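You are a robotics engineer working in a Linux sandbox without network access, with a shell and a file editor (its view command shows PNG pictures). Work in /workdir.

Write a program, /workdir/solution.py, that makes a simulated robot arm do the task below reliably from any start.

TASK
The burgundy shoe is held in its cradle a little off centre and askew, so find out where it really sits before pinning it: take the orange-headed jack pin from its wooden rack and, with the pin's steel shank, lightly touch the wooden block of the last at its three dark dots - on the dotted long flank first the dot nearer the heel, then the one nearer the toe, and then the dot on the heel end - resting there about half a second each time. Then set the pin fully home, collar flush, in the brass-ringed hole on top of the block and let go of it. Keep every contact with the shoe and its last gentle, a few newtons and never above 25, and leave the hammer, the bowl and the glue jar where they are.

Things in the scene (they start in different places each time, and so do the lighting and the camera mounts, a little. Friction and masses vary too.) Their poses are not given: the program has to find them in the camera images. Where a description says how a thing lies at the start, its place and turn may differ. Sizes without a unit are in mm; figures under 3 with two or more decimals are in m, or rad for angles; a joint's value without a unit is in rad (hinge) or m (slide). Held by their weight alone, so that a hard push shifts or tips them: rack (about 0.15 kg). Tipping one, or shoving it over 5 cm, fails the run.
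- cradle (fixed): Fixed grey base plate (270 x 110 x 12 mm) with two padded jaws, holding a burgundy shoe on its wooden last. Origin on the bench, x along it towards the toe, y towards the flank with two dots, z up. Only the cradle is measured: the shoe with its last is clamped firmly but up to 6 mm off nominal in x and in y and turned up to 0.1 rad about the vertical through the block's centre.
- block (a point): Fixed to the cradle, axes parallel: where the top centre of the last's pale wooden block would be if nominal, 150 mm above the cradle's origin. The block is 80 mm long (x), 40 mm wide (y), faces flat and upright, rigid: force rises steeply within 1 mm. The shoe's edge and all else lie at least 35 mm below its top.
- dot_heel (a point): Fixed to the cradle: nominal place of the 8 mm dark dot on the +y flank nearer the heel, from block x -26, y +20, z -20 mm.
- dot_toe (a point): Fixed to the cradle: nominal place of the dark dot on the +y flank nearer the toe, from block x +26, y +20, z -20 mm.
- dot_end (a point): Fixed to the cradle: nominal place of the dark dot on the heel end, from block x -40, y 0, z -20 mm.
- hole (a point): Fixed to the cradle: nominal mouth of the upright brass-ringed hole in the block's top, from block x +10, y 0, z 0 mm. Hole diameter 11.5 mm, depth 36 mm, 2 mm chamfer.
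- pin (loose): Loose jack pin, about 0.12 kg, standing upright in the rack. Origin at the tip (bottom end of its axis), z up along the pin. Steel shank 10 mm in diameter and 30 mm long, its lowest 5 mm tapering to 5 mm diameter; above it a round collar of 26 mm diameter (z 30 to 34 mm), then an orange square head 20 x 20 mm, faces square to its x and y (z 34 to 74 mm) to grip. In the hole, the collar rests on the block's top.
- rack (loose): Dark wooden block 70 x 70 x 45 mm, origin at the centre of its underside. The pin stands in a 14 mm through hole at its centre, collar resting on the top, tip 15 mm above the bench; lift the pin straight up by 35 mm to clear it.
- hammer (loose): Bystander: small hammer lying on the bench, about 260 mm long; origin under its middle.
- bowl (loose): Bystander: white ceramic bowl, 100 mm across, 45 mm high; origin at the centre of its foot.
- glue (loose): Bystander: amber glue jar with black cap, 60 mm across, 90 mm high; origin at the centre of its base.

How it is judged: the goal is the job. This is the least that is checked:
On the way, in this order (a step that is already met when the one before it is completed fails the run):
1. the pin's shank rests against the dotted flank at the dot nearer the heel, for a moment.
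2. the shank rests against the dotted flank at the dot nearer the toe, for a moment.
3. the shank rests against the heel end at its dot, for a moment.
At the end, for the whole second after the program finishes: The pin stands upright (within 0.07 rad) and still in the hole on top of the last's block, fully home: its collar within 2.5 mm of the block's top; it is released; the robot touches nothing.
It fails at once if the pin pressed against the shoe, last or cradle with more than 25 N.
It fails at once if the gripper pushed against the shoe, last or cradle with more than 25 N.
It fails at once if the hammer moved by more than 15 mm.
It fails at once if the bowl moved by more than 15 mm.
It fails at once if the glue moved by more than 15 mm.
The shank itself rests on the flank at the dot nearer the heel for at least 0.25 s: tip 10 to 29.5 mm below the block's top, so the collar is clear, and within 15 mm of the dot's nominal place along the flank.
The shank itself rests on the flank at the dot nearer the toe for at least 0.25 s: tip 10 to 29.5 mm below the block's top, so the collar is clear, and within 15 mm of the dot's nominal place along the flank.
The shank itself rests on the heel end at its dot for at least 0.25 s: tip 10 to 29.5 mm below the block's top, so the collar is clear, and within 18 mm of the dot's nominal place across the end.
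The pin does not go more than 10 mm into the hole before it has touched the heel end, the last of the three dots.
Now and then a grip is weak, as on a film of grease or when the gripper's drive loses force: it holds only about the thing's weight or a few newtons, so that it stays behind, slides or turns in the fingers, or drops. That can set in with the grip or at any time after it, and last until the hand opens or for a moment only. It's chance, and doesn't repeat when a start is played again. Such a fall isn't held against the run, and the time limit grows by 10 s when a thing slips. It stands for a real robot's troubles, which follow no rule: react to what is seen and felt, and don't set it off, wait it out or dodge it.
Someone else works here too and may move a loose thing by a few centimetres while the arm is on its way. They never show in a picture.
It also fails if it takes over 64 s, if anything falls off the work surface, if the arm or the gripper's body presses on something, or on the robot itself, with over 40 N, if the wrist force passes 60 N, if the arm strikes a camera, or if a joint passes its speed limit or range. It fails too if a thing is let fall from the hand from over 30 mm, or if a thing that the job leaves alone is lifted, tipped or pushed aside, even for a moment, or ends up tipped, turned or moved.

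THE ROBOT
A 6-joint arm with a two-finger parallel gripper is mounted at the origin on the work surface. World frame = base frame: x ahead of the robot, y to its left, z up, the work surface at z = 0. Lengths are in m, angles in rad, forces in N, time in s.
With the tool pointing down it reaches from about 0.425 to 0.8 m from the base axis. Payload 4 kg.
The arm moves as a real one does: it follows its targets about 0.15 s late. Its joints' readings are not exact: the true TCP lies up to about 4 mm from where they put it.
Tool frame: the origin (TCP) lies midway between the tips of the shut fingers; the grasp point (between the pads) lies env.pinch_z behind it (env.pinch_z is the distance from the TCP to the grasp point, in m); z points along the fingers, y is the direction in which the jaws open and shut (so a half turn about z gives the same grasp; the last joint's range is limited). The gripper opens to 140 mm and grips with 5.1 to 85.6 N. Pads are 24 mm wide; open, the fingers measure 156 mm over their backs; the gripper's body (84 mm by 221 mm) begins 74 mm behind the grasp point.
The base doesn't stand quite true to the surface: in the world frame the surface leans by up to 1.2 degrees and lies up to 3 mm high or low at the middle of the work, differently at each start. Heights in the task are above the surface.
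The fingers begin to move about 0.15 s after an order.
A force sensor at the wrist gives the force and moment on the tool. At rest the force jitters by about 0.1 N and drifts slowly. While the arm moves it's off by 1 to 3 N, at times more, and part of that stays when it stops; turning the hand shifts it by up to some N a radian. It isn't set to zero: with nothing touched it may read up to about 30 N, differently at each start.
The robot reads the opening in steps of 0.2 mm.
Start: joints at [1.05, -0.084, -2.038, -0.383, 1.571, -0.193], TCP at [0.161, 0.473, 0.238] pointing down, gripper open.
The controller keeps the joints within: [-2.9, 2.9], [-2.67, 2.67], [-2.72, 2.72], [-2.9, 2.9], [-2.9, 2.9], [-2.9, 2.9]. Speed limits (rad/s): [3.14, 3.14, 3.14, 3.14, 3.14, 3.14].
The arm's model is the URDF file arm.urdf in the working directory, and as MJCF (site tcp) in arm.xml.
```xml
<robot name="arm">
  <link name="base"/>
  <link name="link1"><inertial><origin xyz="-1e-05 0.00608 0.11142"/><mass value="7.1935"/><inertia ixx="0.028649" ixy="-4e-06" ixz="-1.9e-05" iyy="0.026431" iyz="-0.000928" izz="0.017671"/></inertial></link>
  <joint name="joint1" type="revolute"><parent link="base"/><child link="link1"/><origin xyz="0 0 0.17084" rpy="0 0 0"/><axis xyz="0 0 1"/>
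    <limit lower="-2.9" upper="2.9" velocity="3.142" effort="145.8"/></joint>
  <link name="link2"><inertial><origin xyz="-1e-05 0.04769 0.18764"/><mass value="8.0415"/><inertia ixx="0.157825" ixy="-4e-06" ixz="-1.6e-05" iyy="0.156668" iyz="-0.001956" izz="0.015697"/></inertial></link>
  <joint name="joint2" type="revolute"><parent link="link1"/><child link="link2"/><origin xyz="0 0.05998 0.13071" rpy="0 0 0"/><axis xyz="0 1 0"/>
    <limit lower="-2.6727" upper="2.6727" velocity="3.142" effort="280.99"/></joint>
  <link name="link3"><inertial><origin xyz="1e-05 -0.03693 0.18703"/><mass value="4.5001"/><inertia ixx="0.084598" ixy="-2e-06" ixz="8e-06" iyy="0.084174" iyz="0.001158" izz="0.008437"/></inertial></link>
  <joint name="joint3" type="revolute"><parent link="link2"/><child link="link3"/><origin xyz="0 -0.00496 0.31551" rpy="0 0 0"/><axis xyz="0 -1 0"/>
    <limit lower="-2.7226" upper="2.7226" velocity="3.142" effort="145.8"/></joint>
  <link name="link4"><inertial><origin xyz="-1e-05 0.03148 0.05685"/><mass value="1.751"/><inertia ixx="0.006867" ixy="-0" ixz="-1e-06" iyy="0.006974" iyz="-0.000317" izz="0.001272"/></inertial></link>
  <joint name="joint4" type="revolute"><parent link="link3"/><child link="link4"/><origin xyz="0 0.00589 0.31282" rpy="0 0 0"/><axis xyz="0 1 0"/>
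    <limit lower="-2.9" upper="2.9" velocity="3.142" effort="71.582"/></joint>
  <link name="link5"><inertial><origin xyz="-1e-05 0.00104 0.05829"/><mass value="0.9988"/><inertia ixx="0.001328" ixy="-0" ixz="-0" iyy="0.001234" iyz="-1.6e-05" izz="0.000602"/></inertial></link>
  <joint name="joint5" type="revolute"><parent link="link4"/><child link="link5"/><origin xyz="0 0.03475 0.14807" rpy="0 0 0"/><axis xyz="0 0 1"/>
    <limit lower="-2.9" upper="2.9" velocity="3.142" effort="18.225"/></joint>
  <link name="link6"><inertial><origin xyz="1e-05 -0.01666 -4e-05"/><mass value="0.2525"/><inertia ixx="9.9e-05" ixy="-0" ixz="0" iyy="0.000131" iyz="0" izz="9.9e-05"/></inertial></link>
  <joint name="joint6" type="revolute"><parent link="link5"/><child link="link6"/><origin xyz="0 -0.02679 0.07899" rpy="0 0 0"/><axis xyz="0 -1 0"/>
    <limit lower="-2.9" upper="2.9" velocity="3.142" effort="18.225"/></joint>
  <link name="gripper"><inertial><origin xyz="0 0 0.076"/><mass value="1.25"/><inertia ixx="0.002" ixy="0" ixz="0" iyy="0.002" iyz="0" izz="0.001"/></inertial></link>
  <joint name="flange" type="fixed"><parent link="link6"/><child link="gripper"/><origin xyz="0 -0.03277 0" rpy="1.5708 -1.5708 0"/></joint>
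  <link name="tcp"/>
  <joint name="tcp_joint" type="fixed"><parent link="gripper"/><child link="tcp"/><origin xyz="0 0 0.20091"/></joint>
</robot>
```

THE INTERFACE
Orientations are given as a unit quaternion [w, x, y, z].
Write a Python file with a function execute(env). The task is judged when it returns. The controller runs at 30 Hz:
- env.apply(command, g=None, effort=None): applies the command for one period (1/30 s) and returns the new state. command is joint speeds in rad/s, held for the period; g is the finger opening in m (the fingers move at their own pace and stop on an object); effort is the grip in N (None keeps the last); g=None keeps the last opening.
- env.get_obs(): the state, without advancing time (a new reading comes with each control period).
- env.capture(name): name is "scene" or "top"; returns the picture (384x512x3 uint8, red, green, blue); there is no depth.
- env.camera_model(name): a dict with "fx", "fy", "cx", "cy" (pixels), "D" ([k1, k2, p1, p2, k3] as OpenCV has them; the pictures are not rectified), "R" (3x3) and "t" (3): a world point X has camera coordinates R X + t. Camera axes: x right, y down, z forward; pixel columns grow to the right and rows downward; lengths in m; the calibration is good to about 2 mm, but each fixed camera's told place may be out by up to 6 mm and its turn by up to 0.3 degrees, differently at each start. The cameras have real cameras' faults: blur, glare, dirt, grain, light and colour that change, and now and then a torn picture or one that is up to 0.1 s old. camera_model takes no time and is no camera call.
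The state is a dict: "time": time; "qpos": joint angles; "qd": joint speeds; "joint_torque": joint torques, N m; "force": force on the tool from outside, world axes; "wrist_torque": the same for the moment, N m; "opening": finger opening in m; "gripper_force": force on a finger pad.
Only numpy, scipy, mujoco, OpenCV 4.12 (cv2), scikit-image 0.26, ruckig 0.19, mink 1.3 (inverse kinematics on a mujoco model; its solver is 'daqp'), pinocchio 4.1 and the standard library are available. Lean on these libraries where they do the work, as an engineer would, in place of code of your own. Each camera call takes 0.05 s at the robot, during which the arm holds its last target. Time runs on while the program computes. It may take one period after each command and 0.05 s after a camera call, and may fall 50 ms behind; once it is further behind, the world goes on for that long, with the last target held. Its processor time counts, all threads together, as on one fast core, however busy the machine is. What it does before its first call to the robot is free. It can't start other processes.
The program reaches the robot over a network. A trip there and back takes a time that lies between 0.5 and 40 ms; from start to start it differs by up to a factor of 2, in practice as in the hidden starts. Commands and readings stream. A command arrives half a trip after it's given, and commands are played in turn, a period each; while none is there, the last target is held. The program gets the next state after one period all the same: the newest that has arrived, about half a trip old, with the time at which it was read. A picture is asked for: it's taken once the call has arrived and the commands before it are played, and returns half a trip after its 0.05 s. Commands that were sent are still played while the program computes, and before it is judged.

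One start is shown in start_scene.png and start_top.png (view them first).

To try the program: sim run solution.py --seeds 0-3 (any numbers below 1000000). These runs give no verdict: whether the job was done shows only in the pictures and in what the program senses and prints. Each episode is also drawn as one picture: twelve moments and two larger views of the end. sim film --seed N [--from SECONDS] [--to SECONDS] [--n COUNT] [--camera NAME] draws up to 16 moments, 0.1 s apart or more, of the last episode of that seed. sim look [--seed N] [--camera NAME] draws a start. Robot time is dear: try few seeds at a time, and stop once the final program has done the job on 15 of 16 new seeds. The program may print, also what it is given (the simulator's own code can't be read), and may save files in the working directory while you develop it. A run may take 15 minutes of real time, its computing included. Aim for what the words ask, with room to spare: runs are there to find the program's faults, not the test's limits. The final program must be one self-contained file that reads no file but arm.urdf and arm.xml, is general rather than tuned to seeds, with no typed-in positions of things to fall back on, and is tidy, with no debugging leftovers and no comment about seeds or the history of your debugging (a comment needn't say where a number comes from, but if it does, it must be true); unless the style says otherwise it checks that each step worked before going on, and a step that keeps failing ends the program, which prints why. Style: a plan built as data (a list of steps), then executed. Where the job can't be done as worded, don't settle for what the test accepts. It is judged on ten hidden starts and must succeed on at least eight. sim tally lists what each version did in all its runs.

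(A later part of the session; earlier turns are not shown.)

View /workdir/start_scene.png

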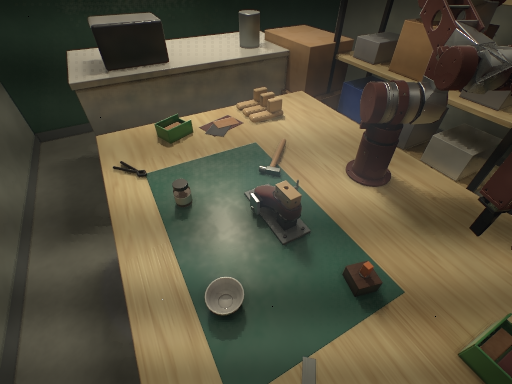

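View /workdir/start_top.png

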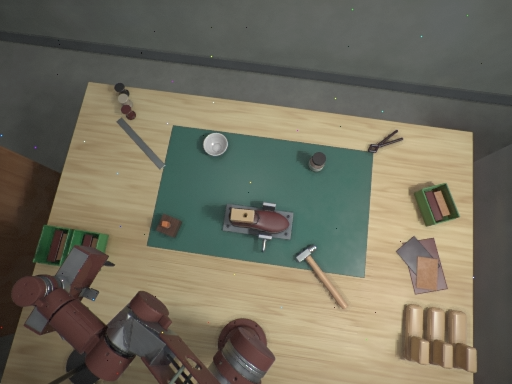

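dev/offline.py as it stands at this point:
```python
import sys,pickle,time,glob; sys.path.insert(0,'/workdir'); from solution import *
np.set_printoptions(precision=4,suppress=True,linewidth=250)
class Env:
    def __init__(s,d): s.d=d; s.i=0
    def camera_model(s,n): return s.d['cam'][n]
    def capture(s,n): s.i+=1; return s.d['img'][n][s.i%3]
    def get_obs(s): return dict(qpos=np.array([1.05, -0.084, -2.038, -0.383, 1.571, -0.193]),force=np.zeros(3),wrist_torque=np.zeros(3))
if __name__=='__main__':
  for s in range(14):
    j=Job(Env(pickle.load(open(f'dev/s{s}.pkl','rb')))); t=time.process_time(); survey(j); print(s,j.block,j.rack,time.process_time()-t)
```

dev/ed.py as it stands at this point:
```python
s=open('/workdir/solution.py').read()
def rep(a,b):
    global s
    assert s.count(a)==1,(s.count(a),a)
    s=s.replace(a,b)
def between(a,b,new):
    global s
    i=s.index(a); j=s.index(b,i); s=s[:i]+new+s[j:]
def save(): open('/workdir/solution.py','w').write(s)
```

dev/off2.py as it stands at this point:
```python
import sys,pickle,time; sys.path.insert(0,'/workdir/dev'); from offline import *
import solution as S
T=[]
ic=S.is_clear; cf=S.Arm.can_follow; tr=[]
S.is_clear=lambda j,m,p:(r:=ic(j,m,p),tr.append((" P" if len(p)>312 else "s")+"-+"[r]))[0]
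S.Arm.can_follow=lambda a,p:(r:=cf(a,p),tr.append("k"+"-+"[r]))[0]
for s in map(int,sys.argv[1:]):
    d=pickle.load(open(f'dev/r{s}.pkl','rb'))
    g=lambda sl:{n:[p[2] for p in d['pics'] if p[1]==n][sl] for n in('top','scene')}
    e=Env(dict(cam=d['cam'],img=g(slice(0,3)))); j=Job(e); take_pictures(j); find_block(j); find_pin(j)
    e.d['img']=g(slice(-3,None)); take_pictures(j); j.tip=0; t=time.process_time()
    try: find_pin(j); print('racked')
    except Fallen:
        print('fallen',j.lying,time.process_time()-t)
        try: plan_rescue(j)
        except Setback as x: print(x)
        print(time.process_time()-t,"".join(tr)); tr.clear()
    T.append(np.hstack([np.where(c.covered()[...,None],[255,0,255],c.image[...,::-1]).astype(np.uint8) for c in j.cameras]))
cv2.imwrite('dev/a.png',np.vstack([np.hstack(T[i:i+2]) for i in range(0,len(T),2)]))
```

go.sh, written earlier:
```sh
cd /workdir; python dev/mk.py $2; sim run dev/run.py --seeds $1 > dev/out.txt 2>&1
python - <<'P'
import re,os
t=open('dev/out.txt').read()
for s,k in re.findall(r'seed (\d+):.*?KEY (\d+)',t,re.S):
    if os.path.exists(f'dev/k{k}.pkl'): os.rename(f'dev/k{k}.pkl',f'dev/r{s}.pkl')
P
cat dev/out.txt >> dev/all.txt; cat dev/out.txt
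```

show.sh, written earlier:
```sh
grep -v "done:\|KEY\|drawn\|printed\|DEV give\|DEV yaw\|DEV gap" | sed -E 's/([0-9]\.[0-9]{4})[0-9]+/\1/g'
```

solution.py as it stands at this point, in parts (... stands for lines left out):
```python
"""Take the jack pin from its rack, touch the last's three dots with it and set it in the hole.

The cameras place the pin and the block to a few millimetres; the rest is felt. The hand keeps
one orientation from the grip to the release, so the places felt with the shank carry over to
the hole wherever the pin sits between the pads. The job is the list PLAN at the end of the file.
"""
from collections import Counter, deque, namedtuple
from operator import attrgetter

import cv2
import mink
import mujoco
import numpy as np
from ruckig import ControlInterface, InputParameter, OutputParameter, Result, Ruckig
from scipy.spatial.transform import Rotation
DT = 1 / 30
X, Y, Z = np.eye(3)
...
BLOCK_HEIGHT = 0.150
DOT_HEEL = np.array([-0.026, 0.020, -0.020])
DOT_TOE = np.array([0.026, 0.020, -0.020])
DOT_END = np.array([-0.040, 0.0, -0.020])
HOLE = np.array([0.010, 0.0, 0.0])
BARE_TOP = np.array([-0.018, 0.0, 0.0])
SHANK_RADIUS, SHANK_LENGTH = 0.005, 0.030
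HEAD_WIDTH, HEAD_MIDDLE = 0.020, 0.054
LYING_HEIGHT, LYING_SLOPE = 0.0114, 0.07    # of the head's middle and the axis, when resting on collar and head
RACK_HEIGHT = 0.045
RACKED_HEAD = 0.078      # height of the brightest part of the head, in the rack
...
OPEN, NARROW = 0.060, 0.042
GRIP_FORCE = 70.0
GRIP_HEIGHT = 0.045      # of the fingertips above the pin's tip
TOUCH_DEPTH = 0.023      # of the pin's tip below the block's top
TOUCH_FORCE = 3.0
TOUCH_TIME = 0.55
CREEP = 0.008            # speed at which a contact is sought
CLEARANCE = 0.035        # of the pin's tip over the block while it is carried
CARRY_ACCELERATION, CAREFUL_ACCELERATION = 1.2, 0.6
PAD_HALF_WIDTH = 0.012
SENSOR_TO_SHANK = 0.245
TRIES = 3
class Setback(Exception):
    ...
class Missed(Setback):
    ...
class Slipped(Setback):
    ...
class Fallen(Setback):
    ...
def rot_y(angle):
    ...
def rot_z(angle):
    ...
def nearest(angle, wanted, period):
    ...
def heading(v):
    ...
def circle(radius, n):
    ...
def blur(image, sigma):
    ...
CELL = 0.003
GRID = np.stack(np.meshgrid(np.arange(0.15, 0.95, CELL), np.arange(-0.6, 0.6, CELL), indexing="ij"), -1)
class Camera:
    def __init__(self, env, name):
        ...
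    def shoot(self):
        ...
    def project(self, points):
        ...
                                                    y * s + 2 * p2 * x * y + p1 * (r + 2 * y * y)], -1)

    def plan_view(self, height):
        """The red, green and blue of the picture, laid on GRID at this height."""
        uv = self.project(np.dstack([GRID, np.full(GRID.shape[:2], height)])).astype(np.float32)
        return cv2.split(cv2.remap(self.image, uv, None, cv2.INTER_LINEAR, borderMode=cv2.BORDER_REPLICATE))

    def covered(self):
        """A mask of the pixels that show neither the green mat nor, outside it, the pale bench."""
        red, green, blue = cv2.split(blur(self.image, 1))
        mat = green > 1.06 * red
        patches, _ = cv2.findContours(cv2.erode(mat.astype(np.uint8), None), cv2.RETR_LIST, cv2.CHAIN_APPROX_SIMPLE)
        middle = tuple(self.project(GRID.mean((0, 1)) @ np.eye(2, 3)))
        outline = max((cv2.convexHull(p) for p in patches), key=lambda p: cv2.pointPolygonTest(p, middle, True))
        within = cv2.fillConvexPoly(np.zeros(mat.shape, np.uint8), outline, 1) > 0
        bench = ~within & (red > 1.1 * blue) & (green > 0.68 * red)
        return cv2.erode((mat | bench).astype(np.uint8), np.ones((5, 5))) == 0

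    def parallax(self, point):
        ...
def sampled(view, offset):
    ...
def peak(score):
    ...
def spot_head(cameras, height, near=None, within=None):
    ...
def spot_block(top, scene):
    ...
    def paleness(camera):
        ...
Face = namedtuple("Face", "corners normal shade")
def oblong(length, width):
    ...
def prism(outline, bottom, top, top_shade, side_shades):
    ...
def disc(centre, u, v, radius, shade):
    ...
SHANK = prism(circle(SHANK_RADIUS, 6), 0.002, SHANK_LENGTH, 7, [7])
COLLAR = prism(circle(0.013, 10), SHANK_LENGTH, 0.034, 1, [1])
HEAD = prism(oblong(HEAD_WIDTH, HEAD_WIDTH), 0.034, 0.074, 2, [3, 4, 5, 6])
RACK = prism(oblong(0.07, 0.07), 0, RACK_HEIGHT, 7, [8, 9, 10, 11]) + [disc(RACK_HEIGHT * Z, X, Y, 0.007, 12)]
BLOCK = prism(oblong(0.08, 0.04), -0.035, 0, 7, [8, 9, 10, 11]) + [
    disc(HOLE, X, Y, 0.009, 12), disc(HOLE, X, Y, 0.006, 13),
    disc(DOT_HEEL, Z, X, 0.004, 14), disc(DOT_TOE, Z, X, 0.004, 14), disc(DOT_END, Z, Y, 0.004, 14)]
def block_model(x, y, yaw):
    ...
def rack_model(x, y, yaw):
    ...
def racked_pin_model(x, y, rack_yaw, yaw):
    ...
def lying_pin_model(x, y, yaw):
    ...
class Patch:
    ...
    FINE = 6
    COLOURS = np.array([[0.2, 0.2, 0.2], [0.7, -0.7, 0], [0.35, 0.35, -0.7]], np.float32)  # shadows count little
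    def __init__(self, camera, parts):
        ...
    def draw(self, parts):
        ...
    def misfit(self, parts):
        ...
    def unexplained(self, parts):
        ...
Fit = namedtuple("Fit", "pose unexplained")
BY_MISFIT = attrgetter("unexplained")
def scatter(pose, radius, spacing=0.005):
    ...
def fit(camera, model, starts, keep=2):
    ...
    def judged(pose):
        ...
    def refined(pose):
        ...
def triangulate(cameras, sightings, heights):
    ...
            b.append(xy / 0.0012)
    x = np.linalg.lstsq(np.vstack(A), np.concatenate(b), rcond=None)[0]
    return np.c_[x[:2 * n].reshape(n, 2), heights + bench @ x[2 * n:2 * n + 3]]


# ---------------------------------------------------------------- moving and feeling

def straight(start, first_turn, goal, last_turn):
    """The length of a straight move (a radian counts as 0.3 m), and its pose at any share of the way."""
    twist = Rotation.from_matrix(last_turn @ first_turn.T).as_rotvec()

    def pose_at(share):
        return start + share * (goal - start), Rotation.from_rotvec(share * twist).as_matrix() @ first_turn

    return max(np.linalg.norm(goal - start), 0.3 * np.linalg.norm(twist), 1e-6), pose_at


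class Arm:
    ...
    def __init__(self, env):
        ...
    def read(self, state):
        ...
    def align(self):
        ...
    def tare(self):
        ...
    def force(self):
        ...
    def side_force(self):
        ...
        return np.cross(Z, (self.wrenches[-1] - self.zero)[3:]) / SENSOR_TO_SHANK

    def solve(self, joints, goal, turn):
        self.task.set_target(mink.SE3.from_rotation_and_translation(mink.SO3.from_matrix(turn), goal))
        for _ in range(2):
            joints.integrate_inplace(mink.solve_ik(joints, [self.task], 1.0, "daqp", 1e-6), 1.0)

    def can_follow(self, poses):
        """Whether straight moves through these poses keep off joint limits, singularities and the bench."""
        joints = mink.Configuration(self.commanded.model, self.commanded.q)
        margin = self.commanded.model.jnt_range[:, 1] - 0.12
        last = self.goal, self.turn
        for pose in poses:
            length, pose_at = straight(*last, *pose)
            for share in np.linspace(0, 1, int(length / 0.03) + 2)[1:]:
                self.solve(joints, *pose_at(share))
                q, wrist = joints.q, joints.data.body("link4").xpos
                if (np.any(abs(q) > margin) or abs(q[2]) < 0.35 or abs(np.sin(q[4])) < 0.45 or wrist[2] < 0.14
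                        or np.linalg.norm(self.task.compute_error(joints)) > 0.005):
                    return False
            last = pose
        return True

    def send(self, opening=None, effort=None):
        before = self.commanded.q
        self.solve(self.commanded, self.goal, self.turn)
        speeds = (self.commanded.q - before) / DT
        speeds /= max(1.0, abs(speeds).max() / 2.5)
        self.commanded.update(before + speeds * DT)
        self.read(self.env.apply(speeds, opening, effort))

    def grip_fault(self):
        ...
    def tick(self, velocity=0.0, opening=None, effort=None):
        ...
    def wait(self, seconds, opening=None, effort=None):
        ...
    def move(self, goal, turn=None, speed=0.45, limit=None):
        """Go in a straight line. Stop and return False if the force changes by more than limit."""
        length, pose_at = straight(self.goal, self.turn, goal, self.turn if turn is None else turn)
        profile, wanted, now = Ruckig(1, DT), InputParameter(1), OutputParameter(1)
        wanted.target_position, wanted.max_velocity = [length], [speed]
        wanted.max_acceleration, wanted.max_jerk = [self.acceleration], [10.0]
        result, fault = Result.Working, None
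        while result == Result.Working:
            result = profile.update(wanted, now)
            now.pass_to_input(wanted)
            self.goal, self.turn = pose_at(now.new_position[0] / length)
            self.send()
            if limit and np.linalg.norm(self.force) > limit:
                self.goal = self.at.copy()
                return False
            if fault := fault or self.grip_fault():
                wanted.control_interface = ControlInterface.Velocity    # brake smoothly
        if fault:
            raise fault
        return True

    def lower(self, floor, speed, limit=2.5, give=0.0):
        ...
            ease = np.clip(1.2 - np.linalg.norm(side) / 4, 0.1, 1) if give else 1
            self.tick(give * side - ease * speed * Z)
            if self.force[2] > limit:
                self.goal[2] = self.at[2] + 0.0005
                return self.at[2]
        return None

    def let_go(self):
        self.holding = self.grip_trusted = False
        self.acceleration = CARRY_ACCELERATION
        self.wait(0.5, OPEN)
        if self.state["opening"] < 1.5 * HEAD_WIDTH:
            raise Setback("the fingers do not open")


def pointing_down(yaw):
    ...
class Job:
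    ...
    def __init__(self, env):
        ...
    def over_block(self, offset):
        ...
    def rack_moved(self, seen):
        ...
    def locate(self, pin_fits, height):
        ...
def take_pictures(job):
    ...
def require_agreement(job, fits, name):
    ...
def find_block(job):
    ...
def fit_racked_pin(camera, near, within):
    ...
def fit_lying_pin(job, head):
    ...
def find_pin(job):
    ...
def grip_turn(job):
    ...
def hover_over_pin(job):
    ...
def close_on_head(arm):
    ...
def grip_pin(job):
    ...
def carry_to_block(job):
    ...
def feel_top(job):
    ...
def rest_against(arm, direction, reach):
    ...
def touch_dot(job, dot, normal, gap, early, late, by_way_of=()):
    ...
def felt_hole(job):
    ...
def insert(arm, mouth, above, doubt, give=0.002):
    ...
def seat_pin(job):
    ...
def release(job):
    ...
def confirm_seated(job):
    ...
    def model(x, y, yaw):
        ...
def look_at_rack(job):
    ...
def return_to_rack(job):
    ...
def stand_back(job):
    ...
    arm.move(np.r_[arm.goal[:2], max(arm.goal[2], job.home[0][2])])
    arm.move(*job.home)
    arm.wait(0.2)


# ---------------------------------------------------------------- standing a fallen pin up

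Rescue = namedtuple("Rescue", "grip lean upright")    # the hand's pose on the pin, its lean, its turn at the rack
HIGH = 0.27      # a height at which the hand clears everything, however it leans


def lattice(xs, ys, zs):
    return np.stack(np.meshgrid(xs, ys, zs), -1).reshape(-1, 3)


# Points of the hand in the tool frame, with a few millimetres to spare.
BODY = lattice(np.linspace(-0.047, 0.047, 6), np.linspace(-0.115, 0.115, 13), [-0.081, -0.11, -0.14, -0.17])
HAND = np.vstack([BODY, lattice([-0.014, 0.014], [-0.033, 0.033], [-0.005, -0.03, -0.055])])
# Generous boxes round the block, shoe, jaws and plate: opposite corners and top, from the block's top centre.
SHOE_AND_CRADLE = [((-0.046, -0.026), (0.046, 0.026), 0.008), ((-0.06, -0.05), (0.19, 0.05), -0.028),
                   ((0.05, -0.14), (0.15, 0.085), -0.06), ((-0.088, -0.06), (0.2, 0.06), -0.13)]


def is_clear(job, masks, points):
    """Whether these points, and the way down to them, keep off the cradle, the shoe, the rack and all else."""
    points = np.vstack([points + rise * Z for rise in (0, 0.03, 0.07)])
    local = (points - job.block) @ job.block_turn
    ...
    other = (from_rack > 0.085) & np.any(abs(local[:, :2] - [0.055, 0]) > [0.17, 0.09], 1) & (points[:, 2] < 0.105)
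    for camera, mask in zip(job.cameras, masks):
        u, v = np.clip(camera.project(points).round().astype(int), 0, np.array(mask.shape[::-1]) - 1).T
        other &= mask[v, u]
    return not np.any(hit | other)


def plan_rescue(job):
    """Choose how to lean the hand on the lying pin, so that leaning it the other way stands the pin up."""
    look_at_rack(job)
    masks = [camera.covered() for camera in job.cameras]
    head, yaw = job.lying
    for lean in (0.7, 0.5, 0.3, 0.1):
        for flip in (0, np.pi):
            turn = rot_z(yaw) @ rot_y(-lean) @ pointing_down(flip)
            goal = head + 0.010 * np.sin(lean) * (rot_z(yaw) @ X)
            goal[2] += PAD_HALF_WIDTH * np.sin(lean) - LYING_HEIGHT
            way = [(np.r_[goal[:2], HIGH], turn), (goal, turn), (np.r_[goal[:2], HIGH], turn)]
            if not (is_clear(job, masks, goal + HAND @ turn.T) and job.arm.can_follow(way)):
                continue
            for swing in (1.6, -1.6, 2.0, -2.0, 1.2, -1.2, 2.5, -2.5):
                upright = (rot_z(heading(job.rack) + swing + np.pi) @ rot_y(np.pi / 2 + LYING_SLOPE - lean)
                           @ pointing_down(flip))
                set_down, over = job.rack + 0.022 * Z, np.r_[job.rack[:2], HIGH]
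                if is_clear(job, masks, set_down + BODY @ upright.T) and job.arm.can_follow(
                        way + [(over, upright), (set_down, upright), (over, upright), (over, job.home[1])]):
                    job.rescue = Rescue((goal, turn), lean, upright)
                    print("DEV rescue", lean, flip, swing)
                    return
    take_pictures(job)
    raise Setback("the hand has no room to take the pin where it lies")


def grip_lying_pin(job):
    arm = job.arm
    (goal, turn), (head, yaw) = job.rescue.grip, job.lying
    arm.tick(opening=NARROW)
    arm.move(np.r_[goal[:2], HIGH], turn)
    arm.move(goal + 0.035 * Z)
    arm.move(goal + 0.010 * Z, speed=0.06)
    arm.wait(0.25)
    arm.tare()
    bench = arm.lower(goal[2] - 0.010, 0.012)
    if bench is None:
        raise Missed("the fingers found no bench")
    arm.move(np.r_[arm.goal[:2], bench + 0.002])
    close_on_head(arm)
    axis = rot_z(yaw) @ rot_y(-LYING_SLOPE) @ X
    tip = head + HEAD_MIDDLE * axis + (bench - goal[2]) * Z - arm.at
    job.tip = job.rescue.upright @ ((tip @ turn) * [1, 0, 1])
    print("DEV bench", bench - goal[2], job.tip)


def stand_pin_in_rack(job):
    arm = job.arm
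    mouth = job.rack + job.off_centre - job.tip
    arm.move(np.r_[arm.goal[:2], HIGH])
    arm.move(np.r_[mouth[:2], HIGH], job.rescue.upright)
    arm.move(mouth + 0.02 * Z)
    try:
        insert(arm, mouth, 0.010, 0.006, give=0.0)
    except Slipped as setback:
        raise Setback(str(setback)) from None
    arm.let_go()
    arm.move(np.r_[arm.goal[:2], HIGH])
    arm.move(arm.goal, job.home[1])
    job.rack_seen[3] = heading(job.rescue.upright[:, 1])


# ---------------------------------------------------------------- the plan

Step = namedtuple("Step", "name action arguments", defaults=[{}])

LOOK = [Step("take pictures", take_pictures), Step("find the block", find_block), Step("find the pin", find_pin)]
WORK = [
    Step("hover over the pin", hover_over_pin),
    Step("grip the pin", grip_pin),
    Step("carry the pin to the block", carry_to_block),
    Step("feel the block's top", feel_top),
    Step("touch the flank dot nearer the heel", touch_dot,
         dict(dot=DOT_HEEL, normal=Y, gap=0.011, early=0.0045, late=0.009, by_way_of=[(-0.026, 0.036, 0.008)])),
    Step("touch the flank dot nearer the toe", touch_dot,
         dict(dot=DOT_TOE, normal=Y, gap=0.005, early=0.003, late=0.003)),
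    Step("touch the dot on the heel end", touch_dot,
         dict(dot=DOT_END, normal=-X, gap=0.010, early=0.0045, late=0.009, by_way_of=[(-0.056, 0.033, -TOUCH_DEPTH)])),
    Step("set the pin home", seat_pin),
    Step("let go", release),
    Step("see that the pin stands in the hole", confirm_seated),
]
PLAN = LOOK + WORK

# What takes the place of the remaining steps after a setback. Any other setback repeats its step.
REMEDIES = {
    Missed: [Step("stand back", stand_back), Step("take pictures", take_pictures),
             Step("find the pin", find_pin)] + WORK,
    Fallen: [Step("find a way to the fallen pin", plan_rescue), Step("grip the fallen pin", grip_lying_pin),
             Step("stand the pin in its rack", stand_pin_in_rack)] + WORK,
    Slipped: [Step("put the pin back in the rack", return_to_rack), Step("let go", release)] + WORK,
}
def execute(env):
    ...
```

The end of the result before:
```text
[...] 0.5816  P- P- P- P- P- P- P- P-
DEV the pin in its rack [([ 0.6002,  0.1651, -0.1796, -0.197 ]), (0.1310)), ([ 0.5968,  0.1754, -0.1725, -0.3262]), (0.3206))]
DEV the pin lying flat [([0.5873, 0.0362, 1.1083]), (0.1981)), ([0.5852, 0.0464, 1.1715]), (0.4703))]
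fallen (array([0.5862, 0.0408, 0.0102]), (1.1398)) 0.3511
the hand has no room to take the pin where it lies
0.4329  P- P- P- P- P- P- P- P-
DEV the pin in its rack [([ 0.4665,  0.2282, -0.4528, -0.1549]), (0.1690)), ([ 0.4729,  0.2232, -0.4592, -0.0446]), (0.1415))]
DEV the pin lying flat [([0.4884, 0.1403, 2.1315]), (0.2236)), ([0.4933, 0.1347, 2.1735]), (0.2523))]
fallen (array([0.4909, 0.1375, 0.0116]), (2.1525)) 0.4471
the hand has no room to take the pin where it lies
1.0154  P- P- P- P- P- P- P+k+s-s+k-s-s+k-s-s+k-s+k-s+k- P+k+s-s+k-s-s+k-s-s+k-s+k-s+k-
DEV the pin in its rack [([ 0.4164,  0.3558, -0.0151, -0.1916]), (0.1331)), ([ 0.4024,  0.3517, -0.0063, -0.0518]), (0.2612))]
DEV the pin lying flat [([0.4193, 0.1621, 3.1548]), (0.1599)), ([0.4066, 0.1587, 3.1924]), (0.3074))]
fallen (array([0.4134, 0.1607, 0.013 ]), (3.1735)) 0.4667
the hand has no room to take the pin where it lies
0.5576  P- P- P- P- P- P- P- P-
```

```bash
cd /workdir; cat > dev/off4.py <<'E'
import sys,pickle,time; sys.path.insert(0,'/workdir/dev'); from offline import *
import solution as S
S.print=lambda *a:None
for s in map(int,sys.argv[1:]):
    d=pickle.load(open(f'dev/r{s}.pkl','rb'))
    g=lambda sl:{n:[p[2] for p in d['pics'] if p[1]==n][sl] for n in('top','scene')}
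    e=Env(dict(cam=d['cam'],img=g(slice(0,3)))); j=Job(e); take_pictures(j); find_block(j); find_pin(j)
    e.d['img']=g(slice(-3,None)); take_pictures(j); j.tip=0
    try: find_pin(j)
    except Fallen: pass
    masks=[c.covered() for c in j.cameras]; head,yaw=j.lying
    print(s,(head-j.block)@j.block_turn)
    for lean in(.7,.3,.1):
        turn = rot_z(yaw) @ rot_y(-lean) @ pointing_down(0)
        goal = head + 0.010 * np.sin(lean) * (rot_z(yaw) @ X); goal[2] += PAD_HALF_WIDTH * np.sin(lean) - LYING_HEIGHT
        bad=[h for h in HAND if not is_clear(j,masks,(goal+turn@h)[None])]
        print(' ',lean,len(bad),[(h,(goal+turn@h-j.block)@j.block_turn) for h in bad[:2]], turn[:,2])
E
OMP_NUM_THREADS=1 python dev/off4.py 102 110 111
```

```text
102 [ 0.2134  0.1059 -0.1406]
  0.7 1 [(array([ 0.047, -0.115, -0.081]), array([ 0.186 , -0.0062, -0.0521]))] [ 0.2285  0.6023 -0.7648]
  0.3 12 [(array([ 0.0094, -0.115 , -0.081 ]), array([ 0.1881, -0.0069, -0.0683])), (array([ 0.0282, -0.115 , -0.081 ]), array([ 0.1711, -0.0012, -0.0628]))] [ 0.1048  0.2763 -0.9553]
  0.1 18 [(array([ 0.0094, -0.115 , -0.081 ]), array([ 0.1746, -0.0024, -0.0693])), (array([ 0.0094, -0.115 , -0.11  ]), array([ 0.1774, -0.0033, -0.0404]))] [ 0.0354  0.0933 -0.995 ]
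110 [-0.1259  0.0746 -0.1377]
  0.7 7 [(array([ 0.0094, -0.115 , -0.081 ]), array([-0.0082,  0.0457, -0.0733])), (array([ 0.0282, -0.115 , -0.081 ]), array([-0.0159,  0.0336, -0.0612]))] [-0.5113  0.3919 -0.7648]
  0.3 21 [(array([-0.0094, -0.115 , -0.081 ]), array([-0.0128,  0.0384, -0.0709])), (array([-0.0094, -0.115 , -0.11  ]), array([-0.0082,  0.0457, -0.0432]))] [-0.2345  0.1798 -0.9553]
  0.1 25 [(array([-0.0282, -0.115 , -0.081 ]), array([-0.01  ,  0.0428, -0.0701])), (array([-0.0282, -0.115 , -0.11  ]), array([-0.0084,  0.0453, -0.0413]))] [-0.0792  0.0607 -0.995 ]
111 [-0.1897  0.0683 -0.1407]
  0.7 7 [(array([ 0.0094, -0.0192, -0.081 ]), array([-0.1673,  0.0316, -0.0764])), (array([ 0.0094,  0.    , -0.081 ]), array([-0.1571,  0.0478, -0.0764]))] [ 0.2691  0.5853 -0.7648]
  0.3 3 [(array([-0.0094, -0.0192, -0.11  ]), array([-0.1673,  0.0316, -0.0463])), (array([-0.0094,  0.    , -0.11  ]), array([-0.1571,  0.0478, -0.0463]))] [ 0.1234  0.2685 -0.9553]
  0.1 3 [(array([-0.0282,  0.    , -0.081 ]), array([-0.16  ,  0.0496, -0.0732])), (array([-0.014, -0.033, -0.03 ]), array([-0.1938,  0.0319, -0.1225]))] [ 0.0417  0.0907 -0.995 ]
```

```bash
cd /workdir; cat > dev/e4.py <<'E'
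from ed import *
rep('''    def covered(self):
        """A mask of the pixels that show neither the green mat nor, outside it, the pale bench."""
        red, green, blue = cv2.split(blur(self.image, 1))''','''    def covered(self, spared):
        """A mask of the pixels that show neither the green mat, the pale bench round it, nor the spared rod."""
        red, green, blue = cv2.split(blur(cv2.medianBlur(self.image, 3), 1))''')
rep('''        return cv2.erode((mat | bench).astype(np.uint8), np.ones((5, 5))) == 0''','''        free = cv2.polylines((mat | bench).astype(np.uint8), [self.project(spared).astype(np.int32)], False, 1, 15)
        return cv2.erode(free, np.ones((5, 5))) == 0''')
rep('''    masks = [camera.covered() for camera in job.cameras]
    head, yaw = job.lying
''','''    head, yaw = job.lying
    pin = head + np.outer([-0.02, 0.05], rot_z(yaw) @ X)
    masks = [camera.covered(pin) for camera in job.cameras]
''')
rep('''((-0.06, -0.05), (0.19, 0.05), -0.028),
                   ((0.05''','''((-0.058, -0.04), (0.06, 0.04), -0.032),
                   ((0.06, -0.05), (0.185, 0.05), -0.032), ((0.05''')
rep("-0.06), ((-0.088","-0.06),\n                   ((-0.088")
rep("for swing in (1.6, -1.6, 2.0, -2.0, 1.2, -1.2, 2.5, -2.5):","for swing in np.outer([1.6, 1.3, 1.9, 1.0, 2.2, 0.7], [1, -1]).flat:")
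save()
E
PYTHONPATH=dev python dev/e4.py; sed -i 's/c.covered()/c.covered(np.zeros((2,3)))/' dev/off2.py
cp solution.py /tmp/sol.bak; sed -i 's/^                    return False$/                    print("why",len(poses),[p is pose for p in poses].index(True),share,q.round(2),wrist[2].round(2)); return False/' solution.py
OMP_NUM_THREADS=1 python dev/off2.py 102 107 110 111 112 113 | sed 's/np.float64//g;s/Fit(pose=array//g;s/unexplained=//g' | bash dev/show.sh | grep -v "evidence\|contrasts\|DEV rack\|the block\|DEV the"; cp /tmp/sol.bak solution.py
```

```text
fallen (array([ 0.5547, -0.2314,  0.0106]), (1.2081)) 0.3055
DEV rescue 0.7 0 1.6
0.4120  P+k+s+k+
fallen (array([ 0.6398, -0.1325,  0.0098]), (4.0711)) 0.3353
the hand has no room to take the pin where it lies
0.4081  P- P- P- P- P- P- P- P-
fallen (array([ 0.5765, -0.0171,  0.0098]), (2.4876)) 0.3540
the hand has no room to take the pin where it lies
0.4240  P- P- P- P- P- P- P- P-
fallen (array([0.5862, 0.0408, 0.0102]), (1.1398)) 0.3525
why 7 6 0.1851 [-0.16  0.99 -0.25  1.16  2.26  0.25] 0.57
DEV rescue 0.5 0 1.3
0.5177  P- P- P+k+s+k-s-s+k+
fallen (array([0.4909, 0.1375, 0.0116]), (2.1525)) 0.3354
why 7 3 0.8235 [ 0.7   0.29 -1.65  0.3   0.41 -0.89] 0.49
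why 7 3 0.7647 [ 0.69  0.21 -2.23 -0.9   0.42 -1.58] 0.37
why 7 3 0.9411 [ 0.68  1.08 -0.25  1.57  0.56 -0.22] 0.52
why 7 3 0.8235 [ 0.7   0.81 -2.24 -2.17  0.41 -2.25] 0.21
why 7 3 0.4482 [ 0.19  1.04 -0.02  1.34  1.51 -0.99] 0.61
why 7 3 0.8333 [ 0.6   1.05 -0.22  1.43  0.75 -0.42] 0.55
why 7 3 0.8888 [ 0.65  1.18 -1.99 -2.83  0.64 -2.8 ] 0.11
why 7 3 0.8235 [ 0.7   0.29 -1.65  0.3   0.41  2.26] 0.49
why 7 3 0.7647 [ 0.69  0.21 -2.23 -0.9   0.42  1.57] 0.37
why 7 3 0.9411 [ 0.68  1.05 -0.31  1.53  0.56  2.9 ] 0.52
why 7 3 0.8235 [ 0.7   0.81 -2.24 -2.17  0.41  0.9 ] 0.21
why 7 3 0.4482 [ 0.19  1.04 -0.02  1.34  1.51  2.15] 0.61
why 7 3 0.8333 [ 0.6   1.05 -0.22  1.43  0.75  2.72] 0.55
why 7 3 0.8888 [ 0.65  1.18 -1.99 -2.83  0.64  0.34] 0.11
the hand has no room to take the pin where it lies
0.8272  P- P- P- P- P- P- P+k+s-s+k-s-s+k-s-s+k-s-s+k-s+k-s+k-s-s+k- P+k+s-s+k-s-s+k-s-s+k-s-s+k-s+k-s+k-s-s+k-
fallen (array([0.4134, 0.1607, 0.013 ]), (3.1735)) 0.3612
the hand has no room to take the pin where it lies
0.4424  P- P- P- P- P- P- P- P-
```

```bash
cd /workdir; bash dev/go.sh 111,114,115 dev/inj_drop.py | grep -v "KEY\|DEV give\|DEV yaw\|surprise\|evidence\|take pic" | sed -E 's/([0-9]\.[0-9]{4})[0-9]+/\1/g'
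```

```text
seed 111: ran (60.85 s, 1.42 s of it while the program computed)
  peaks (forces smoothed over 0.04 s; joint_speed as a share of its limit): {'wrist_N': 9.6, 'joint_speed': 0.47}
  printed:
    DEV the block [([ 0.5458, -0.16  , -1.4345]), (0.1373)), ([ 0.5404, -0.1537, -1.4455]), (0.2186))]
      0.0 s  done: find the block
    DEV the pin in its rack [([ 0.6002,  0.1651, -0.1796, -0.197 ]), (0.1310)), ([ 0.5968,  0.1754, -0.1725, -0.3262]), (0.3206))]
      0.0 s  done: find the pin
    DEV ([ 0.5968,  0.1756, -0.174 , -0.3169]), (0.3073)) [0.594 0.171] 45.3948
      3.1 s  done: hover over the pin
    DEV gap 0.0060 0.6404
      7.0 s  done: grip the pin
    DEV drop after 1.6505
      9.7 s  could not carry the pin to the block: the pin has left the fingers
     12.8 s  done: stand back
    DEV contrasts 27.3544 66.3047
    DEV the pin lying flat [([0.5902, 0.0372, 1.2078]), (0.2000)), ([0.5876, 0.0477, 1.247 ]), (0.4600))]
     12.8 s  could not find the pin: it lies on the bench
    DEV rack ([ 0.5967,  0.1756, -0.1711]), (0.2736))
    DEV rescue 0.7 0 1.6
     12.8 s  done: find a way to the fallen pin
    DEV gap 0.0036 0.9646
    DEV bench 0.0036 [ 0.0005 -0.0017 -0.0481]
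     20.9 s  done: grip the fallen pin
    DEV insert 0 0 0.0050 [ 0.0009 -0.0007 -0.025 ] [-1.0781  2.1288  0.    ]
     31.9 s  done: stand the pin in its rack
    DEV ([ 0.597 ,  0.1746, -0.1655, -2.7249]), (0.3576)) [0.594 0.168] 47.1717
     33.7 s  done: hover over the pin
    DEV gap 0.0036 0.7317
     37.7 s  done: grip the pin
     40.4 s  done: carry the pin to the block
    DEV top -0.0001
     43.2 s  done: feel the block's top
     47.6 s  done: touch the flank dot nearer the heel
     50.2 s  done: touch the flank dot nearer the toe
     53.9 s  done: touch the dot on the heel end
    DEV insert 0 0 0.0002 [ 0.0004 -0.0002 -0.0298] [-0.358   0.1076  0.    ]
     58.0 s  done: set the pin home
     59.1 s  done: let go
    DEV seated [0.0012 0.0004] 0.2905 29.6373
     59.3 s  done: see that the pin stands in the hole
seed 114: ran (19.08 s, 4.26 s of it while the program computed)
  peaks (forces smoothed over 0.04 s; joint_speed as a share of its limit): {'wrist_N': 2.83, 'joint_speed': 0.35}
  printed:
    DEV the block [([ 0.5931, -0.1245, -1.4776]), (0.1200)), ([ 0.5954, -0.1158, -1.4813]), (0.1702))]
      0.0 s  done: find the block
    DEV the pin in its rack [([ 0.5296,  0.2394, -0.3493, -0.4153]), (0.2234)), ([ 0.5346,  0.2532, -0.3447, -0.4247]), (0.1246))]
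      0.0 s  done: find the pin
    DEV ([ 0.5346,  0.2532, -0.3447, -0.4297]), (0.1255)) [0.534 0.255] 61.8717
      3.0 s  done: hover over the pin
    DEV gap 0.0084 0.8617
      6.8 s  done: grip the pin
    DEV drop after 1.7822
      9.6 s  could not carry the pin to the block: the pin has left the fingers
     12.7 s  done: stand back
    DEV contrasts 15.7063 98.0516
    DEV the pin lying flat [([0.5467, 0.0298, 1.7289]), (0.2472)), ([0.551 , 0.0425, 1.7497]), (0.1534))]
     12.7 s  could not find the pin: it lies on the bench
    DEV rack ([ 0.5337,  0.2526, -0.3439]), (0.0887))
     12.7 s  could not find a way to the fallen pin: the hand has no room to take the pin where it lies
    DEV rack ([ 0.5336,  0.2526, -0.3437]), (0.0875))
     12.7 s  could not find a way to the fallen pin: the hand has no room to take the pin where it lies
    DEV rack ([ 0.5336,  0.2526, -0.3438]), (0.0875))
     12.7 s  could not find a way to the fallen pin: the hand has no room to take the pin where it lies
    Giving up: 'find a way to the fallen pin' failed 3 times.
seed 115: stopped at 26.84 s: the arm or the gripper's body pressed on something with over 40 N (arm wrist2 on last_c9) (26.84 s, 1.03 s of it while the program computed)
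  peaks (forces smoothed over 0.04 s; joint_speed as a share of its limit): {'wrist_N': 10.66, 'joint_speed': 0.49}
  printed:
    DEV the block [([ 0.5405, -0.0962, -1.3827]), (0.1510)), ([ 0.5436, -0.1059, -1.3833]), (0.1890))]
      0.0 s  done: find the block
    DEV the pin in its rack [([ 0.4743,  0.1622, -0.3562, -0.3632]), (0.2367)), ([ 0.4787,  0.155 , -0.3484, -0.5292]), (0.1423))]
      0.0 s  done: find the pin
    DEV ([ 0.4787,  0.1549, -0.3466, -0.5386]), (0.1561)) [0.477 0.153] 63.9927
      2.9 s  done: hover over the pin
    DEV gap 0.0043 -0.9241
      6.9 s  done: grip the pin
    DEV drop after 1.8418
      9.4 s  done: carry the pin to the block
      9.5 s  could not feel the block's top: the pin has left the fingers
     12.3 s  done: stand back
    DEV contrasts 24.5960 75.9981
    DEV the pin lying flat [([0.5244, 0.0391, 4.3855]), (0.2863)), ([0.5282, 0.0314, 4.3477]), (0.2594))]
     12.3 s  could not find the pin: it lies on the bench
    DEV rack ([ 0.4784,  0.1548, -0.3511]), (0.0804))
    DEV rescue 0.5 3.1415 1.6
     12.3 s  done: find a way to the fallen pin
    DEV gap 0.0019 0.0
    DEV bench -0.0013 [ 0.0015 -0.0041 -0.0489]
     20.5 s  done: grip the fallen pin
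seed 111 drawn, picture: /workdir/pics/film_55_111.png
seed 114 drawn, picture: /workdir/pics/film_55_114.png
seed 115 drawn, picture: /workdir/pics/film_55_115.png
3 run
```

```bash
cd /workdir; cat > dev/e5.py <<'E'
from ed import *
between("    def can_follow","    def send(self",'''    def rehearse(self, poses, is_clear, q=None):
        """The joints after straight moves from the first pose through the others, beginning at q.

        None if the arm would come near a joint limit or a singularity, or its wrist would not be clear.
        """
        joints = mink.Configuration(self.commanded.model, self.commanded.q if q is None else q)
        margin = joints.model.jnt_range[:, 1] - 0.12
        for last, pose in pairwise(poses):
            length, pose_at = straight(*last, *pose)
            for share in np.linspace(0, 1, int(length / 0.04) + 2)[1:]:
                self.solve(joints, *pose_at(share))
                q = joints.q
                if (np.any(abs(q) > margin) or abs(q[2]) < 0.35 or abs(np.sin(q[4])) < 0.45
                        or np.linalg.norm(self.task.compute_error(joints)) > 0.005):
                    return None
                links = [joints.data.body(name).xpos for name in ("link4", "link6", "gripper")]
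                spine = np.vstack([np.linspace(links[0], links[1], 6), links[2]])
                if spine[:, 2].min() < 0.09 or not is_clear((spine[:, None] + WRIST).reshape(-1, 3)):
                    return None
        return q

''')
rep("from operator import","from itertools import pairwise, product\nfrom operator import")
rep("def straight(start",'''WRIST = np.vstack([np.c_[circle(r, 8), np.full(8, z)] for r, z in ((0.08, -0.02), (0.05, -0.07))])    # its underside


def straight(start''')
rep('Rescue = namedtuple("Rescue", "grip lean upright")    # the hand\'s pose on the pin, its lean, its turn at the rack\n','Rescue = namedtuple("Rescue", "shift grip upright")    # two grips to shift the pin (or none), the last grip, its turn at the rack\n')
between("def plan_rescue","def stand_pin_in_rack",'''class Grip:
    """The hand on a lying pin, leaning over its head, with the fingertips just down on the bench."""

    def __init__(self, head, yaw, lean, flip):
        self.head, self.yaw, self.lean, self.flip = head, yaw, lean, flip
        self.turn = rot_z(yaw) @ rot_y(-lean) @ pointing_down(flip)
        self.goal = head + np.sin(lean) * (rot_z(yaw) @ [0.010, 0, PAD_HALF_WIDTH]) - LYING_HEIGHT * Z
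        self.down, self.up = (self.goal, self.turn), (np.r_[self.goal[:2], HIGH], self.turn)
        self.hand = self.goal + HAND @ self.turn.T

    def upright(self, yaw):
        """The turn of the hand that makes the pin hang straight down."""
        return rot_z(yaw) @ rot_y(np.pi / 2 + LYING_SLOPE - self.lean) @ pointing_down(self.flip)


def plan_rescue(job):
    """Choose how to lean the hand on the lying pin, so that leaning it the other way stands the pin up.

    Where there is no room for that, the pin is first shifted to open ground.
    """
    look_at_rack(job)
    arm, (head, yaw) = job.arm, job.lying
    masks = [camera.covered(head + np.outer([-0.02, 0.05], rot_z(yaw) @ X)) for camera in job.cameras]
    clear = partial(is_clear, job, masks)
    set_down, over = job.rack + 0.022 * Z, np.r_[job.rack[:2], HIGH]

    def finish(grip, q):
        for swing in (1.6, -1.6, 1.3, -1.3, 1.9, -1.9):
            turn = grip.upright(heading(job.rack) + swing + np.pi)
            way = [grip.up, (over, turn), (set_down, turn), (over, turn), (over, job.home[1])]
            if clear(set_down + BODY @ turn.T) and arm.rehearse(way, clear, q) is not None:
                return turn
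        return None

    grips = [Grip(head, yaw, lean, flip) for lean, flip in product((0.7, 0.5, 0.3, 0.0, -0.3), (0, np.pi))]
    grips = [(g, arm.rehearse([(arm.goal, arm.turn), g.up, g.down, g.up], clear)) for g in grips if clear(g.hand)]
    grips = [(g, q) for g, q in grips if q is not None]
    for grip, q in grips:
        if grip.lean >= 0.5 and (turn := finish(grip, q)) is not None:
            job.rescue = Rescue((), grip, turn)
            print("DEV rescue", grip.lean, grip.flip)
            return
    places = [np.r_[job.rack[:2] + d, head[2]] for d in circle(0.13, 10)]
    places = [p for p in places if clear(p + lattice(*[np.linspace(-0.06, 0.06, 7)] * 2, 0))]
    for (first, q), place, swing in product(grips[:2], places, (1.9, -1.9)):
        laid, grip = (Grip(place, heading(place) + swing, lean, first.flip) for lean in (first.lean, 0.7))
        if not (clear(laid.hand) and clear(grip.hand)):
            continue
        q = arm.rehearse([first.up, laid.up, laid.down, grip.down, grip.up], clear, q)
        if q is not None and (turn := finish(grip, q)) is not None:
            job.rescue = Rescue((first, laid), grip, turn)
            print("DEV rescue 2", first.lean, grip.flip, place, swing)
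            return
    take_pictures(job)
    raise Setback("the hand has no room to take the pin where it lies")


def feel_bench(arm, grip):
    """Bring the hand down on the bench. Return how much higher than expected that is."""
    arm.move(grip.goal + 0.022 * Z, grip.turn)
    arm.wait(0.25)
    arm.tare()
    height = arm.lower(grip.goal[2] - 0.010, 0.02)
    if height is None:
        raise Missed("the fingers found no bench")
    arm.move(np.r_[arm.goal[:2], height + 0.002])
    print("DEV bench", height - grip.goal[2])
    return height - grip.goal[2]


def grip_fallen_pin(job):
    arm, grip = job.arm, job.rescue.grip
    arm.tick(opening=NARROW)
    if job.rescue.shift:
        first, laid = job.rescue.shift
        arm.move(*first.up)
        feel_bench(arm, first)
        close_on_head(arm)
        arm.move(np.r_[arm.goal[:2], HIGH])
        arm.move(*laid.up)
        feel_bench(arm, laid)
        arm.let_go(NARROW)
        arm.move(arm.goal + 0.01 * Z)
    else:
        arm.move(*grip.up)
    rise = feel_bench(arm, grip)
    close_on_head(arm)
    tip = grip.head + HEAD_MIDDLE * (rot_z(grip.yaw) @ rot_y(-LYING_SLOPE) @ X) + rise * Z - arm.at
    job.tip = job.rescue.upright @ ((tip @ grip.turn) * [1, 0, 1])


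''')
rep("np.sin(lean) * (rot_z(yaw) @ [0.010, 0, PAD_HALF_WIDTH]) - LYING_HEIGHT * Z","rot_z(yaw) @ [0.010 * np.sin(lean), 0, PAD_HALF_WIDTH * abs(np.sin(lean)) - LYING_HEIGHT]")
rep('''        q = arm.rehearse([first.up, laid.up, laid.down, grip.down, grip.up], clear, q)
        if q is not None and (turn := finish(grip, q)) is not None:''','''        then = arm.rehearse([first.up, laid.up, laid.down, grip.down, grip.up], clear, q)
        if then is not None and (turn := finish(grip, then)) is not None:''')
rep("from itertools","from functools import partial\nfrom itertools")
rep("grip_lying_pin","grip_fallen_pin")
rep("def let_go(self):","def let_go(self, opening=OPEN):")
rep("self.wait(0.5, OPEN)","self.wait(0.5, opening)")
save()
E
PYTHONPATH=dev python dev/e5.py; sed -i 's/^ic=S.is_clear.*/tr=[]/; /^S\.is_clear/d; /^S\.Arm/d' dev/off2.py
OMP_NUM_THREADS=1 python dev/off2.py 102 107 110 112 113 114  | sed 's/np.float64//g;s/Fit(pose=array//g;s/unexplained=//g' | bash dev/show.sh | grep -v "evidence\|contrasts\|DEV rack\|the block\|DEV the"
```

```text
fallen (array([ 0.5547, -0.2314,  0.0106]), (1.2081)) 0.5287
DEV rescue 0.7 0
0.7727 
fallen (array([ 0.6398, -0.1325,  0.0098]), (4.0711)) 0.4822
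the hand has no room to take the pin where it lies
0.5782 
fallen (array([ 0.5765, -0.0171,  0.0098]), (2.4876)) 0.5894
the hand has no room to take the pin where it lies
0.6938 
fallen (array([0.4909, 0.1375, 0.0116]), (2.1525)) 0.4553
DEV rescue 2 0.0 3.1415 [0.5098 0.3485 0.0116] -1.9
0.7536 
fallen (array([0.4134, 0.1607, 0.013 ]), (3.1735)) 0.3992
the hand has no room to take the pin where it lies
0.4711 
fallen (array([0.5487, 0.0356, 0.0097]), (1.7378)) 0.3318
DEV rescue 2 0.3 0 [0.4907 0.369  0.0097] -1.9
0.6969
```

```bash
cd /workdir; bash dev/go.sh 112,114,115 dev/inj_drop.py | grep -v "KEY\|DEV give\|DEV yaw\|surprise\|evidence\|take pic\|DEV the\|done: touch\|done: find" | sed -E 's/([0-9]\.[0-9]{4})[0-9]+/\1/g'
```

```text
seed 112: ran (15.72 s, 1.35 s of it while the program computed)
  peaks (forces smoothed over 0.04 s; joint_speed as a share of its limit): {'wrist_N': 3.1, 'joint_speed': 0.42}
  printed:
    DEV ([ 0.4728,  0.2229, -0.4561, -0.0715]), (0.1592)) [0.477 0.222] 49.2251
      3.1 s  done: hover over the pin
    DEV gap 0.0030 -1.0473
      7.2 s  done: grip the pin
    DEV drop after 1.7711
      9.6 s  done: carry the pin to the block
      9.7 s  could not feel the block's top: the pin has left the fingers
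     12.3 s  done: stand back
    DEV contrasts 30.9421 80.3821
     12.3 s  could not find the pin: it lies on the bench
    DEV rack ([ 0.4729,  0.2224, -0.459 ]), (0.0830))
     12.3 s  could not find a way to the fallen pin: the hand has no room to take the pin where it lies
    DEV rack ([ 0.4729,  0.2224, -0.4592]), (0.0829))
     12.3 s  could not find a way to the fallen pin: the hand has no room to take the pin where it lies
    DEV rack ([ 0.4729,  0.2224, -0.4588]), (0.0827))
     12.3 s  could not find a way to the fallen pin: the hand has no room to take the pin where it lies
    Giving up: 'find a way to the fallen pin' failed 3 times.
seed 114: ran (43.03 s, 0.72 s of it while the program computed)
  peaks (forces smoothed over 0.04 s; joint_speed as a share of its limit): {'wrist_N': 4.45, 'joint_speed': 0.3}
  printed:
    DEV ([ 0.5345,  0.2531, -0.3458, -0.4202]), (0.1251)) [0.534 0.255] 57.6404
      2.9 s  done: hover over the pin
    DEV gap 0.0084 0.7705
      6.7 s  done: grip the pin
    DEV drop after 1.7822
      6.9 s  could not carry the pin to the block: the grip has weakened
    DEV insert 0 0 -6.9826e-05 [ 0.0009 -0.0004 -0.0301] [-0.7242 -0.0563  0.    ]
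      7.8 s  done: put the pin back in the rack
      9.0 s  done: let go
    DEV ([ 0.5346,  0.2529, -0.3439, -0.4034]), (0.1226)) [0.534 0.258] 61.7654
      9.6 s  done: hover over the pin
    DEV gap 0.0101 0.7767
     13.3 s  done: grip the pin
     13.4 s  could not carry the pin to the block: the grip has weakened
    DEV insert 0 0 -7.0499e-05 [ 0.0004  0.0001 -0.0301] [-0.4625 -0.1242  0.    ]
     14.3 s  done: put the pin back in the rack
     15.5 s  done: let go
    DEV ([ 0.5344,  0.2529, -0.3469, -0.3688]), (0.1221)) [0.534 0.255] 60.9737
     16.2 s  done: hover over the pin
    DEV gap 0.0101 0.4923
     19.8 s  done: grip the pin
     22.6 s  done: carry the pin to the block
    DEV top 0.0007
     25.3 s  done: feel the block's top
    DEV insert 0 0 0.0005 [ 0.0003 -0.     -0.0295] [-0.4088  0.1937  0.    ]
     40.2 s  done: set the pin home
     41.4 s  done: let go
    DEV seated [0.0003 0.0005] 0.1713 98.7848
     41.6 s  done: see that the pin stands in the hole
seed 115: ran (72.59 s, 1.79 s of it while the program computed)
  peaks (forces smoothed over 0.04 s; joint_speed as a share of its limit): {'wrist_N': 21.64, 'joint_speed': 0.79}
  printed:
    DEV ([ 0.4787,  0.1549, -0.3466, -0.5384]), (0.1556)) [0.477 0.153] 63.9423
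      2.8 s  done: hover over the pin
    DEV gap 0.0047 -0.7727
      6.8 s  done: grip the pin
    DEV drop after 1.8418
      9.3 s  done: carry the pin to the block
      9.3 s  could not feel the block's top: the pin has left the fingers
     12.2 s  done: stand back
    DEV contrasts 29.0456 80.8003
     12.2 s  could not find the pin: it lies on the bench
    DEV rack ([ 0.4784,  0.1548, -0.3509]), (0.0810))
    DEV rescue 0.5 3.1415
    DEV bench -0.0014
    DEV gap 0.0019 0.0
     20.1 s  done: grip the fallen pin
     21.1 s  could not stand the pin in its rack: the pin has left the fingers
     23.8 s  done: stand back
    DEV contrasts 29.0378 81.4609
     23.8 s  could not find the pin: it lies on the bench
    DEV rack ([ 0.4784,  0.1548, -0.3507]), (0.0817))
    DEV rescue 0.5 3.1415
    DEV bench -0.0014
    DEV gap 0.0019 0.0
     31.6 s  done: grip the fallen pin
    DEV insert 0 0 -0.0013 [ 0.0007 -0.0006 -0.0313] [ 0.2097 -2.0176  0.    ]
     43.8 s  done: stand the pin in its rack
    DEV ([ 0.4782,  0.155 , -0.3483,  0.357 ]), (0.1347)) [0.489 0.162] 67.4336
     45.6 s  done: hover over the pin
    DEV gap 0.0012 0.0
     49.4 s  done: grip the pin
     51.9 s  done: carry the pin to the block
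    DEV top -0.0001
     54.8 s  done: feel the block's top
    DEV insert 0 0 0.0002 [ 0.0003 -0.0001 -0.0298] [-0.4003  0.1245  0.    ]
     69.7 s  done: set the pin home
     70.8 s  done: let go
    DEV seated [0.0004 0.0005] 0.1849 127.4392
     71.0 s  done: see that the pin stands in the hole
seed 112 drawn, picture: /workdir/pics/film_58_112.png
seed 114 drawn, picture: /workdir/pics/film_58_114.png
seed 115 drawn, picture: /workdir/pics/film_58_115.png
3 run
```

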